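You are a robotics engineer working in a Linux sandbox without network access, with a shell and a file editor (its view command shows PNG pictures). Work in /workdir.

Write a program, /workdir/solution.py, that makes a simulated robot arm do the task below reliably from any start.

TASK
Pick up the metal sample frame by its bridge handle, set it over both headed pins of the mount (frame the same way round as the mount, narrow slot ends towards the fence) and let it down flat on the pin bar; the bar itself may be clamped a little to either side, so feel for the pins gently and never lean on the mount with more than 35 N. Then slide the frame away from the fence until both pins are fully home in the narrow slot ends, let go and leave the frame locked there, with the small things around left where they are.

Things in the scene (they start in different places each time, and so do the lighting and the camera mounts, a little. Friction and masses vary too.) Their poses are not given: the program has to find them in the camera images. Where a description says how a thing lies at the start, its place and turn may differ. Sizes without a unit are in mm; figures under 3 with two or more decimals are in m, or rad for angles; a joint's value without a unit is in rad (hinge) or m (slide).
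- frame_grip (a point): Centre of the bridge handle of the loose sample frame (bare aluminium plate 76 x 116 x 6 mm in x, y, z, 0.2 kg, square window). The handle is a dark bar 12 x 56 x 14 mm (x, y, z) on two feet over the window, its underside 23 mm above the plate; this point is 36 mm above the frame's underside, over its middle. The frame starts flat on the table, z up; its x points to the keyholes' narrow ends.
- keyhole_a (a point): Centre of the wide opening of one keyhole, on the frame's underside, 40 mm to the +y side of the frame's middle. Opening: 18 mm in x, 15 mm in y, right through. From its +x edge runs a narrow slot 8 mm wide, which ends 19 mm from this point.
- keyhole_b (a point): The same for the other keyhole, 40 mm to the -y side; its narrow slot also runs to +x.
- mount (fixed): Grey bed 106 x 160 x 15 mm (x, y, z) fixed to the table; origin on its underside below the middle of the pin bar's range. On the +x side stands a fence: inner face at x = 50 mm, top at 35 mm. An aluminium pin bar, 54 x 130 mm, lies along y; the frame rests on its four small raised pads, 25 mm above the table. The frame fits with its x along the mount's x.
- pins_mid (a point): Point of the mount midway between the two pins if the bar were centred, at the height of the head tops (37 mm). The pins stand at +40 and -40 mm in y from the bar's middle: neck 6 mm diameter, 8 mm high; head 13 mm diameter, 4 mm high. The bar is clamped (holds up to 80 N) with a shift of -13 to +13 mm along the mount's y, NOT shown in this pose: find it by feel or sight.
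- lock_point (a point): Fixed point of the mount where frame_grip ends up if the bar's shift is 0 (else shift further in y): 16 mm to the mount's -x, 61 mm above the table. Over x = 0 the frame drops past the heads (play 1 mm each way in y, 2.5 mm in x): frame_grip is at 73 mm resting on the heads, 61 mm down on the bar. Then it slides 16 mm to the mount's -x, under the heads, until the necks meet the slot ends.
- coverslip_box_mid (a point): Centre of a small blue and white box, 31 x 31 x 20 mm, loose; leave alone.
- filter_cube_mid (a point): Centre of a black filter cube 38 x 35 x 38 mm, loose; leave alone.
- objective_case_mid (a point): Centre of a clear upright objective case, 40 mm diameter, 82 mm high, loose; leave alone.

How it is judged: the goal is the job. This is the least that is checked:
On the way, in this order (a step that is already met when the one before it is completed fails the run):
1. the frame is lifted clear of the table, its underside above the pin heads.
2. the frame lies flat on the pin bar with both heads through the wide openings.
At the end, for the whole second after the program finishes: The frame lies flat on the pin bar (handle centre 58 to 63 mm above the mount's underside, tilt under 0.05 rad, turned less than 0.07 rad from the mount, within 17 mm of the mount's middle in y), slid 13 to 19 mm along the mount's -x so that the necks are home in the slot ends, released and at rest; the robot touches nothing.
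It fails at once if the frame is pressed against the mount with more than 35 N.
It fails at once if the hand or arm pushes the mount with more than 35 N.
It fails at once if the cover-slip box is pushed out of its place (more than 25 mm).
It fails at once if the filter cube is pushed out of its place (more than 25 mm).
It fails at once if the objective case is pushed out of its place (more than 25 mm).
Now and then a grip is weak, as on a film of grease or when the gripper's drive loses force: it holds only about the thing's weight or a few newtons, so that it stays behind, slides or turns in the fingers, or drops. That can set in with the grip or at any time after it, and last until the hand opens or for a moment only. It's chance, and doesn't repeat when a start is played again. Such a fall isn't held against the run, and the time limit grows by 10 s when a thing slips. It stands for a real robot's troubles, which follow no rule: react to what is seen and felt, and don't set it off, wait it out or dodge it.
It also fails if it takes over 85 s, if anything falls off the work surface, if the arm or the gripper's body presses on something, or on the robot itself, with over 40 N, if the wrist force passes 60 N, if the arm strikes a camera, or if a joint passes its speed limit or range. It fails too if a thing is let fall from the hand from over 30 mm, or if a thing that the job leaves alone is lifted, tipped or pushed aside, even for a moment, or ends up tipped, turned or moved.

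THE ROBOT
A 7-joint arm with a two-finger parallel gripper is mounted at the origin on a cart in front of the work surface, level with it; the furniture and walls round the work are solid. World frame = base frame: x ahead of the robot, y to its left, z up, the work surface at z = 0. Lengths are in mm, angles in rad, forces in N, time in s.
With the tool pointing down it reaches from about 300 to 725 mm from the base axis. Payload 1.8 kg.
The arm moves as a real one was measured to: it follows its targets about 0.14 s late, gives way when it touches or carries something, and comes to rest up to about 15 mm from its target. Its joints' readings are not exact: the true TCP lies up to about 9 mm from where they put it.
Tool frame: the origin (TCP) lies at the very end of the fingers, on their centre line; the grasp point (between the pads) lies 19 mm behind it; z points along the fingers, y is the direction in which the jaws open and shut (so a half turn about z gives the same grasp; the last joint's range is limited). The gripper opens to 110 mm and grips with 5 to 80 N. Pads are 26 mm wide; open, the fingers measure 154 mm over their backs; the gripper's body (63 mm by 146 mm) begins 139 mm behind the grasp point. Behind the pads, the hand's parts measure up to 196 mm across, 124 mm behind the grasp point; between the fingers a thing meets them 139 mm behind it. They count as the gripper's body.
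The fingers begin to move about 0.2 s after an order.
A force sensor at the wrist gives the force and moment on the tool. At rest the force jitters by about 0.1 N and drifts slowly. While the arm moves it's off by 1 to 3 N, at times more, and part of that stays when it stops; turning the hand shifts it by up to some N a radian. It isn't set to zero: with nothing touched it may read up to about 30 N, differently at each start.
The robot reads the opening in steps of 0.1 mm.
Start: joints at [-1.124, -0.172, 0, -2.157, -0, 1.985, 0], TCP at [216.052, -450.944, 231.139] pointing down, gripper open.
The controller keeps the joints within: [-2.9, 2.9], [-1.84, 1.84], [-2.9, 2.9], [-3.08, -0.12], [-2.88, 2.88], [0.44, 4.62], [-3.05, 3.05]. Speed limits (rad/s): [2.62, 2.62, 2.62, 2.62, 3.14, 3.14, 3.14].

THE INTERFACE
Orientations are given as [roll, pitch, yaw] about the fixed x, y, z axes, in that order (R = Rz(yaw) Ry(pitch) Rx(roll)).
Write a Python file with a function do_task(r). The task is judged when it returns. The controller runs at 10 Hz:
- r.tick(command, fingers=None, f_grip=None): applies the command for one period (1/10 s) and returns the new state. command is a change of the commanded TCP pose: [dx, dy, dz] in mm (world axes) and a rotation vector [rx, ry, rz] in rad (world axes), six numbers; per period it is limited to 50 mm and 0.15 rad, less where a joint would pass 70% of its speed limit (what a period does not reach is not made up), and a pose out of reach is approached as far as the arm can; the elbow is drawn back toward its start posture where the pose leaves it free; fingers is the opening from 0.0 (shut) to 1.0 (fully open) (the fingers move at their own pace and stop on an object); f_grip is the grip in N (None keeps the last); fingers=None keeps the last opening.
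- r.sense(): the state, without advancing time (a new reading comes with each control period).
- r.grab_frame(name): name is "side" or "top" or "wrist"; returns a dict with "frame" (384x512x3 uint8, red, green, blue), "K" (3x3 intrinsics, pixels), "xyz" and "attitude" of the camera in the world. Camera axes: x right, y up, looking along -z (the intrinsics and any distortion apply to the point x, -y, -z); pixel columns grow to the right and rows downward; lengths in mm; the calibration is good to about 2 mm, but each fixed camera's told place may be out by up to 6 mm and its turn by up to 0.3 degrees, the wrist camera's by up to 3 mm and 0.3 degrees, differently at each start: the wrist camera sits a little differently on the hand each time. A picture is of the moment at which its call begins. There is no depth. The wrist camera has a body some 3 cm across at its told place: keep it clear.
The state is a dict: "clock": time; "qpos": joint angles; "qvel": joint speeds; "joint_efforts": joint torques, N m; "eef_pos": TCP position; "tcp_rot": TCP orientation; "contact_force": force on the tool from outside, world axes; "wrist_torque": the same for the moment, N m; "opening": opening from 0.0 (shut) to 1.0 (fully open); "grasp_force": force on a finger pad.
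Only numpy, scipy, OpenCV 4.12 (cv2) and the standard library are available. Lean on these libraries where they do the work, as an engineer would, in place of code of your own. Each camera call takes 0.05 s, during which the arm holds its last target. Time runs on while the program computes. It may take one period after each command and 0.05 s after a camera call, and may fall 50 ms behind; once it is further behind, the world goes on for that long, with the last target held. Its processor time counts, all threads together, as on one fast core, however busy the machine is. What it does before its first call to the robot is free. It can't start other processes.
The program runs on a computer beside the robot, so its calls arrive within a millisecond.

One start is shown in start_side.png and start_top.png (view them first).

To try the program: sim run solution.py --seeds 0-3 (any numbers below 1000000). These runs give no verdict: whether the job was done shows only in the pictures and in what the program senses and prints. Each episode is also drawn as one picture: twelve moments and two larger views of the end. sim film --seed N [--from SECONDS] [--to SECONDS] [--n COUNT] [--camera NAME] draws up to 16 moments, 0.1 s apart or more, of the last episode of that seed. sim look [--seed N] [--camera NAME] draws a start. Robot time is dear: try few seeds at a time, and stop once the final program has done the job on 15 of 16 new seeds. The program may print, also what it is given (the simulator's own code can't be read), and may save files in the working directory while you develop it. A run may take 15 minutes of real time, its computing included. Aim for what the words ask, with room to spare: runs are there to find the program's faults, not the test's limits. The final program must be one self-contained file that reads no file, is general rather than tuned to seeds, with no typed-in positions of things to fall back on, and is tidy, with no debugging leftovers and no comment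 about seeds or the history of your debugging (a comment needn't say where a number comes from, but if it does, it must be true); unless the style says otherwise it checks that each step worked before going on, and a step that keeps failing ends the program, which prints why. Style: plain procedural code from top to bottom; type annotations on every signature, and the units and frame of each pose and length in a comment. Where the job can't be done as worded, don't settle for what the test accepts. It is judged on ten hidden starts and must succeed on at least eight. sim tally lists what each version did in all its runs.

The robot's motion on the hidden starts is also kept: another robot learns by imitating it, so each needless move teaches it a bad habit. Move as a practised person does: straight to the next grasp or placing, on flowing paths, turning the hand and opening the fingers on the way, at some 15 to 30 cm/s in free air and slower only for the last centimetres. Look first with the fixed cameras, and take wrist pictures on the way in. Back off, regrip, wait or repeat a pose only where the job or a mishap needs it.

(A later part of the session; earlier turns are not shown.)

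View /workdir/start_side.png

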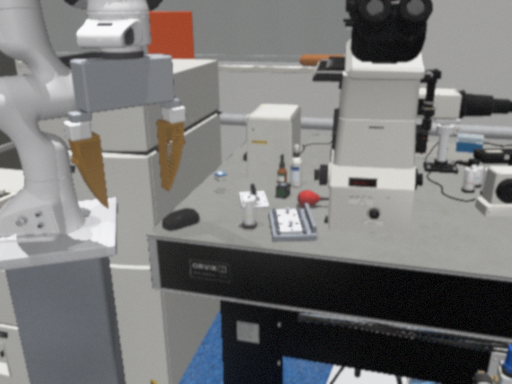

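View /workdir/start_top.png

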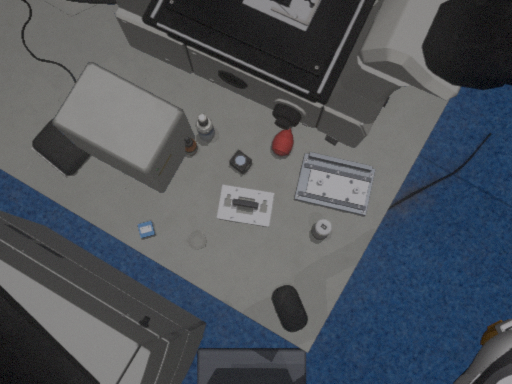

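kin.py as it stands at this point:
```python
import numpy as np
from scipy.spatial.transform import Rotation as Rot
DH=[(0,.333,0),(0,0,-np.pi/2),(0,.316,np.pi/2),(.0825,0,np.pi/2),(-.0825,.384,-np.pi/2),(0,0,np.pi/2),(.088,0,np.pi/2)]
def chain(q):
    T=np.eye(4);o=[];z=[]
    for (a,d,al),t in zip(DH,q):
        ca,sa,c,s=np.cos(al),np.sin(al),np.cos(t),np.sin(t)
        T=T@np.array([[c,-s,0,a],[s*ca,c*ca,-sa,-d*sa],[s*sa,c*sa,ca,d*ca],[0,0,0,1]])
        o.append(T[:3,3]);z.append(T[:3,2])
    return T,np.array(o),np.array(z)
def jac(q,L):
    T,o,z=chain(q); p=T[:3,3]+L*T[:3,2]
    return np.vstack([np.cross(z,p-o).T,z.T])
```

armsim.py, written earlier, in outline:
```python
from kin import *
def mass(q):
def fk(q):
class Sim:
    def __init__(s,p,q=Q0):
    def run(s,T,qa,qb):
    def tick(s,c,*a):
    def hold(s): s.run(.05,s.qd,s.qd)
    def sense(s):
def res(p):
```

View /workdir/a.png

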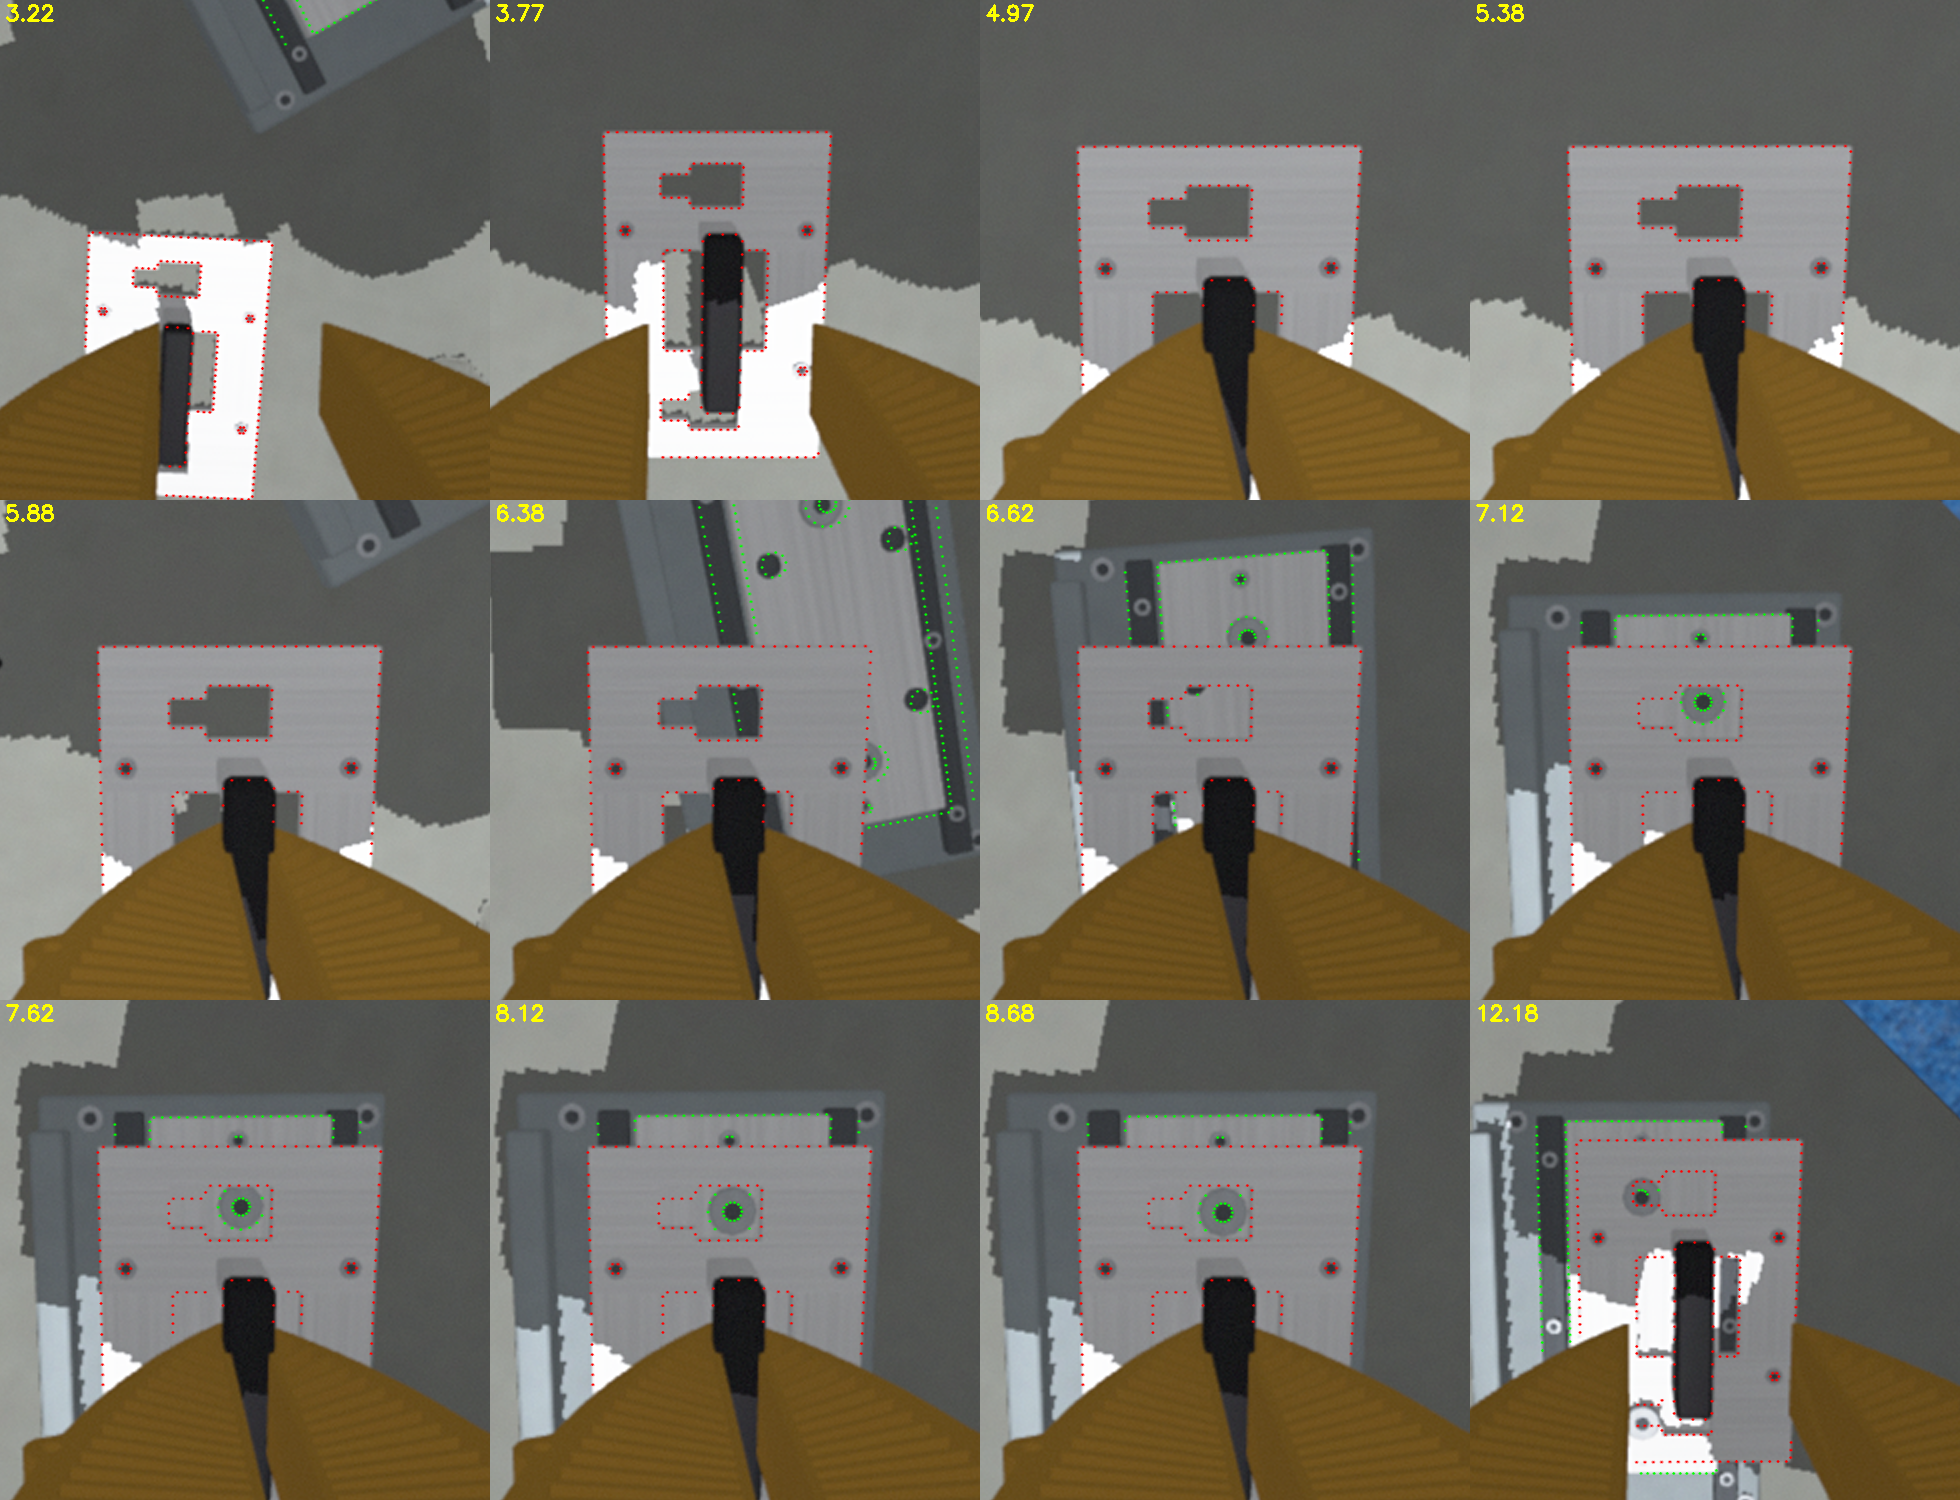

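```bash
cd /workdir; cat > armsim2.py <<'E'
from kin import *
from armsim import mass,fk,Q0,LT,Kq,Kx,Dq,Dx
# 0-6 friction,7-13 bias,14 armature,15 Kx,16 Dx,17 null,18 ramp,19 Kq,20 Dq,21 mass scale,22 delay,23 Kr, 24-30 viscous
class Sim:
    def __init__(s,p,q=Q0):
        s.p=p;s.q=q.copy();s.v=np.zeros(7);s.qd=q.copy();s.x,s.R=fk(q);s.t=0.;s.f=np.zeros(3);s.qf=q.copy()
    def run(s,T,qa,qb):
        p=s.p;M=mass(s.q)*p[21]+abs(p[14])*np.eye(7);J=jac(s.q,.107);Jt=jac(s.q,LT)[:3]
        K=J.T@(Kx*np.r_[[p[15]]*3,[p[23]]*3])@J+Kq*p[19];D=J.T@Dx@J*p[16]+Dq*p[20]+np.diag(p[24:31]);h=.0125;n=round(T/h);A=M+h*D+.5*h*h*K;dg=np.diag(A);lim=h*p[:7]
        for k in range(n):
            qd=qa+(qb-qa)*min(1,(k+1)/n/max(p[18],1e-3));s.qf+=(qd-s.qf)*(1-np.exp(-h/p[22]))
            b=M@s.v+h*(K@(s.qf-s.q)+p[7:14]+Jt.T@s.f);v=s.v.copy()
            v=np.linalg.solve(A,b-lim*np.sign(v))*(v!=0)
            for it in range(6):
                for i in range(7):
                    r=b[i]-A[i]@v+dg[i]*v[i];v[i]=(r-lim[i] if r>lim[i] else r+lim[i] if r<-lim[i] else 0)/dg[i]
            s.v=v;s.q=s.q+h*v
        s.t+=T
    def tick(s,c,*a):
        c=np.array(c,float);s.x=s.x+c[:3];s.R=Rot.from_rotvec(c[3:]).as_matrix()@s.R;qa=s.qd.copy()
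        J=jac(s.qd,LT);s.qd=s.qd+s.p[17]*(np.eye(7)-np.linalg.pinv(J)@J)@((Q0-s.qd)*np.eye(7)[2])
        for _ in range(2):
            x,R=fk(s.qd);s.qd=s.qd+np.linalg.pinv(jac(s.qd,LT))@np.r_[(s.x-x)/1000,Rot.from_matrix(s.R@R.T).as_rotvec()]
        s.run(.1,qa,s.qd);return s.sense()
    def hold(s): s.run(.05,s.qd,s.qd)
    def sense(s):
        x,R=fk(s.q);return dict(clock=s.t,qpos=s.q.copy(),qvel=s.v.copy(),eef_pos=x,tcp_rot=Rot.from_matrix(R).as_euler('xyz'),contact_force=np.zeros(3))
def res(p):
    E=[]
    for L in LS:
        S=Sim(p)
        for c,s,ld in L:
            while s['clock']-S.t>.126:S.hold()
            S.f=np.array([0,0,-ld]);o=S.tick(c)
            E.append(np.r_[o['eef_pos']-s['eef_pos'],100*(Rot.from_euler('xyz',o['tcp_rot'])*Rot.from_euler('xyz',s['tcp_rot']).inv()).as_rotvec(),20*(o['qpos']-s['qpos'])[2],.1*1000*(jac(s['qpos'],LT)@(o['qvel']-s['qvel']))[:3]])
    return np.array(E).ravel()
if __name__=='__main__':
    import pickle,sys,os;from scipy.optimize import least_squares;from multiprocessing import Pool
    np.set_printoptions(precision=3,suppress=True,linewidth=200)
    L=pickle.load(open('d/ex.pk','rb'))[0];C=np.diff([np.r_[L[0][1]['eef_pos'],-1.124]]+[c for c,s in L],axis=0)
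    LS=[[([*d[:3],0,0,d[3]],s,0) for d,(c,s) in zip(C,L)]]
    for k in sys.argv[1:]:
        L=pickle.load(open(f'd/r{k}.pk','rb'))[0];o=[]
        for l in L:
            if l['ph']=='seat' and l['rel'][2]<39 or l['ph'] not in('survey','pick','carry','seat','line_up'):break
            o.append((l['c'],l['s'],2*(l['ph'] not in('pick','survey'))))
        LS.append(o)
    pool=Pool(4);p=np.load('d/p.npy');P0=np.load('d/p2.npy') if os.path.exists('d/p2.npy') else np.r_[p[:18],.9,.5,.86,1,.02,.5,.1*np.ones(7)]
    def jf(p):
        h=np.full(len(p),.02);h[[17,22,14]]=.003;R=pool.map(res,[p]+list(p+np.diag(h)));return ((np.array(R[1:])-R[0])/h[:,None]).T
    lo=np.r_[np.zeros(7),-2*np.ones(7),0,.1,0,0,.1,.1,0,.4,.002,0,np.zeros(7)];hi=np.r_[5*np.ones(7),2*np.ones(7),1,2,3,.3,1,2,3,2,.2,2,20*np.ones(7)]
    r=least_squares(res,np.clip(P0,lo+1e-4,hi-1e-4),jf,max_nfev=25,loss='soft_l1',bounds=(lo,hi),x_scale='jac');print(r.x,r.fun.reshape(-1,10).std(0));np.save('d/p2.npy',r.x)
E
OMP_NUM_THREADS=1 OPENBLAS_NUM_THREADS=1 timeout 2500 python3 armsim2.py 0
```

```text
[ 0.91   1.169  0.379  0.84   0.755  0.301  0.319  0.595  0.96  -0.28  -0.315 -0.048  0.023 -0.021  0.032  0.468  0.702  0.078  0.852  0.888  0.636  0.885  0.054  0.69   2.842  2.121  2.869  1.393
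  0.169  0.377  0.047] [0.324 0.41  0.284 0.169 0.062 0.061 0.136 0.166 0.296 0.203]
```

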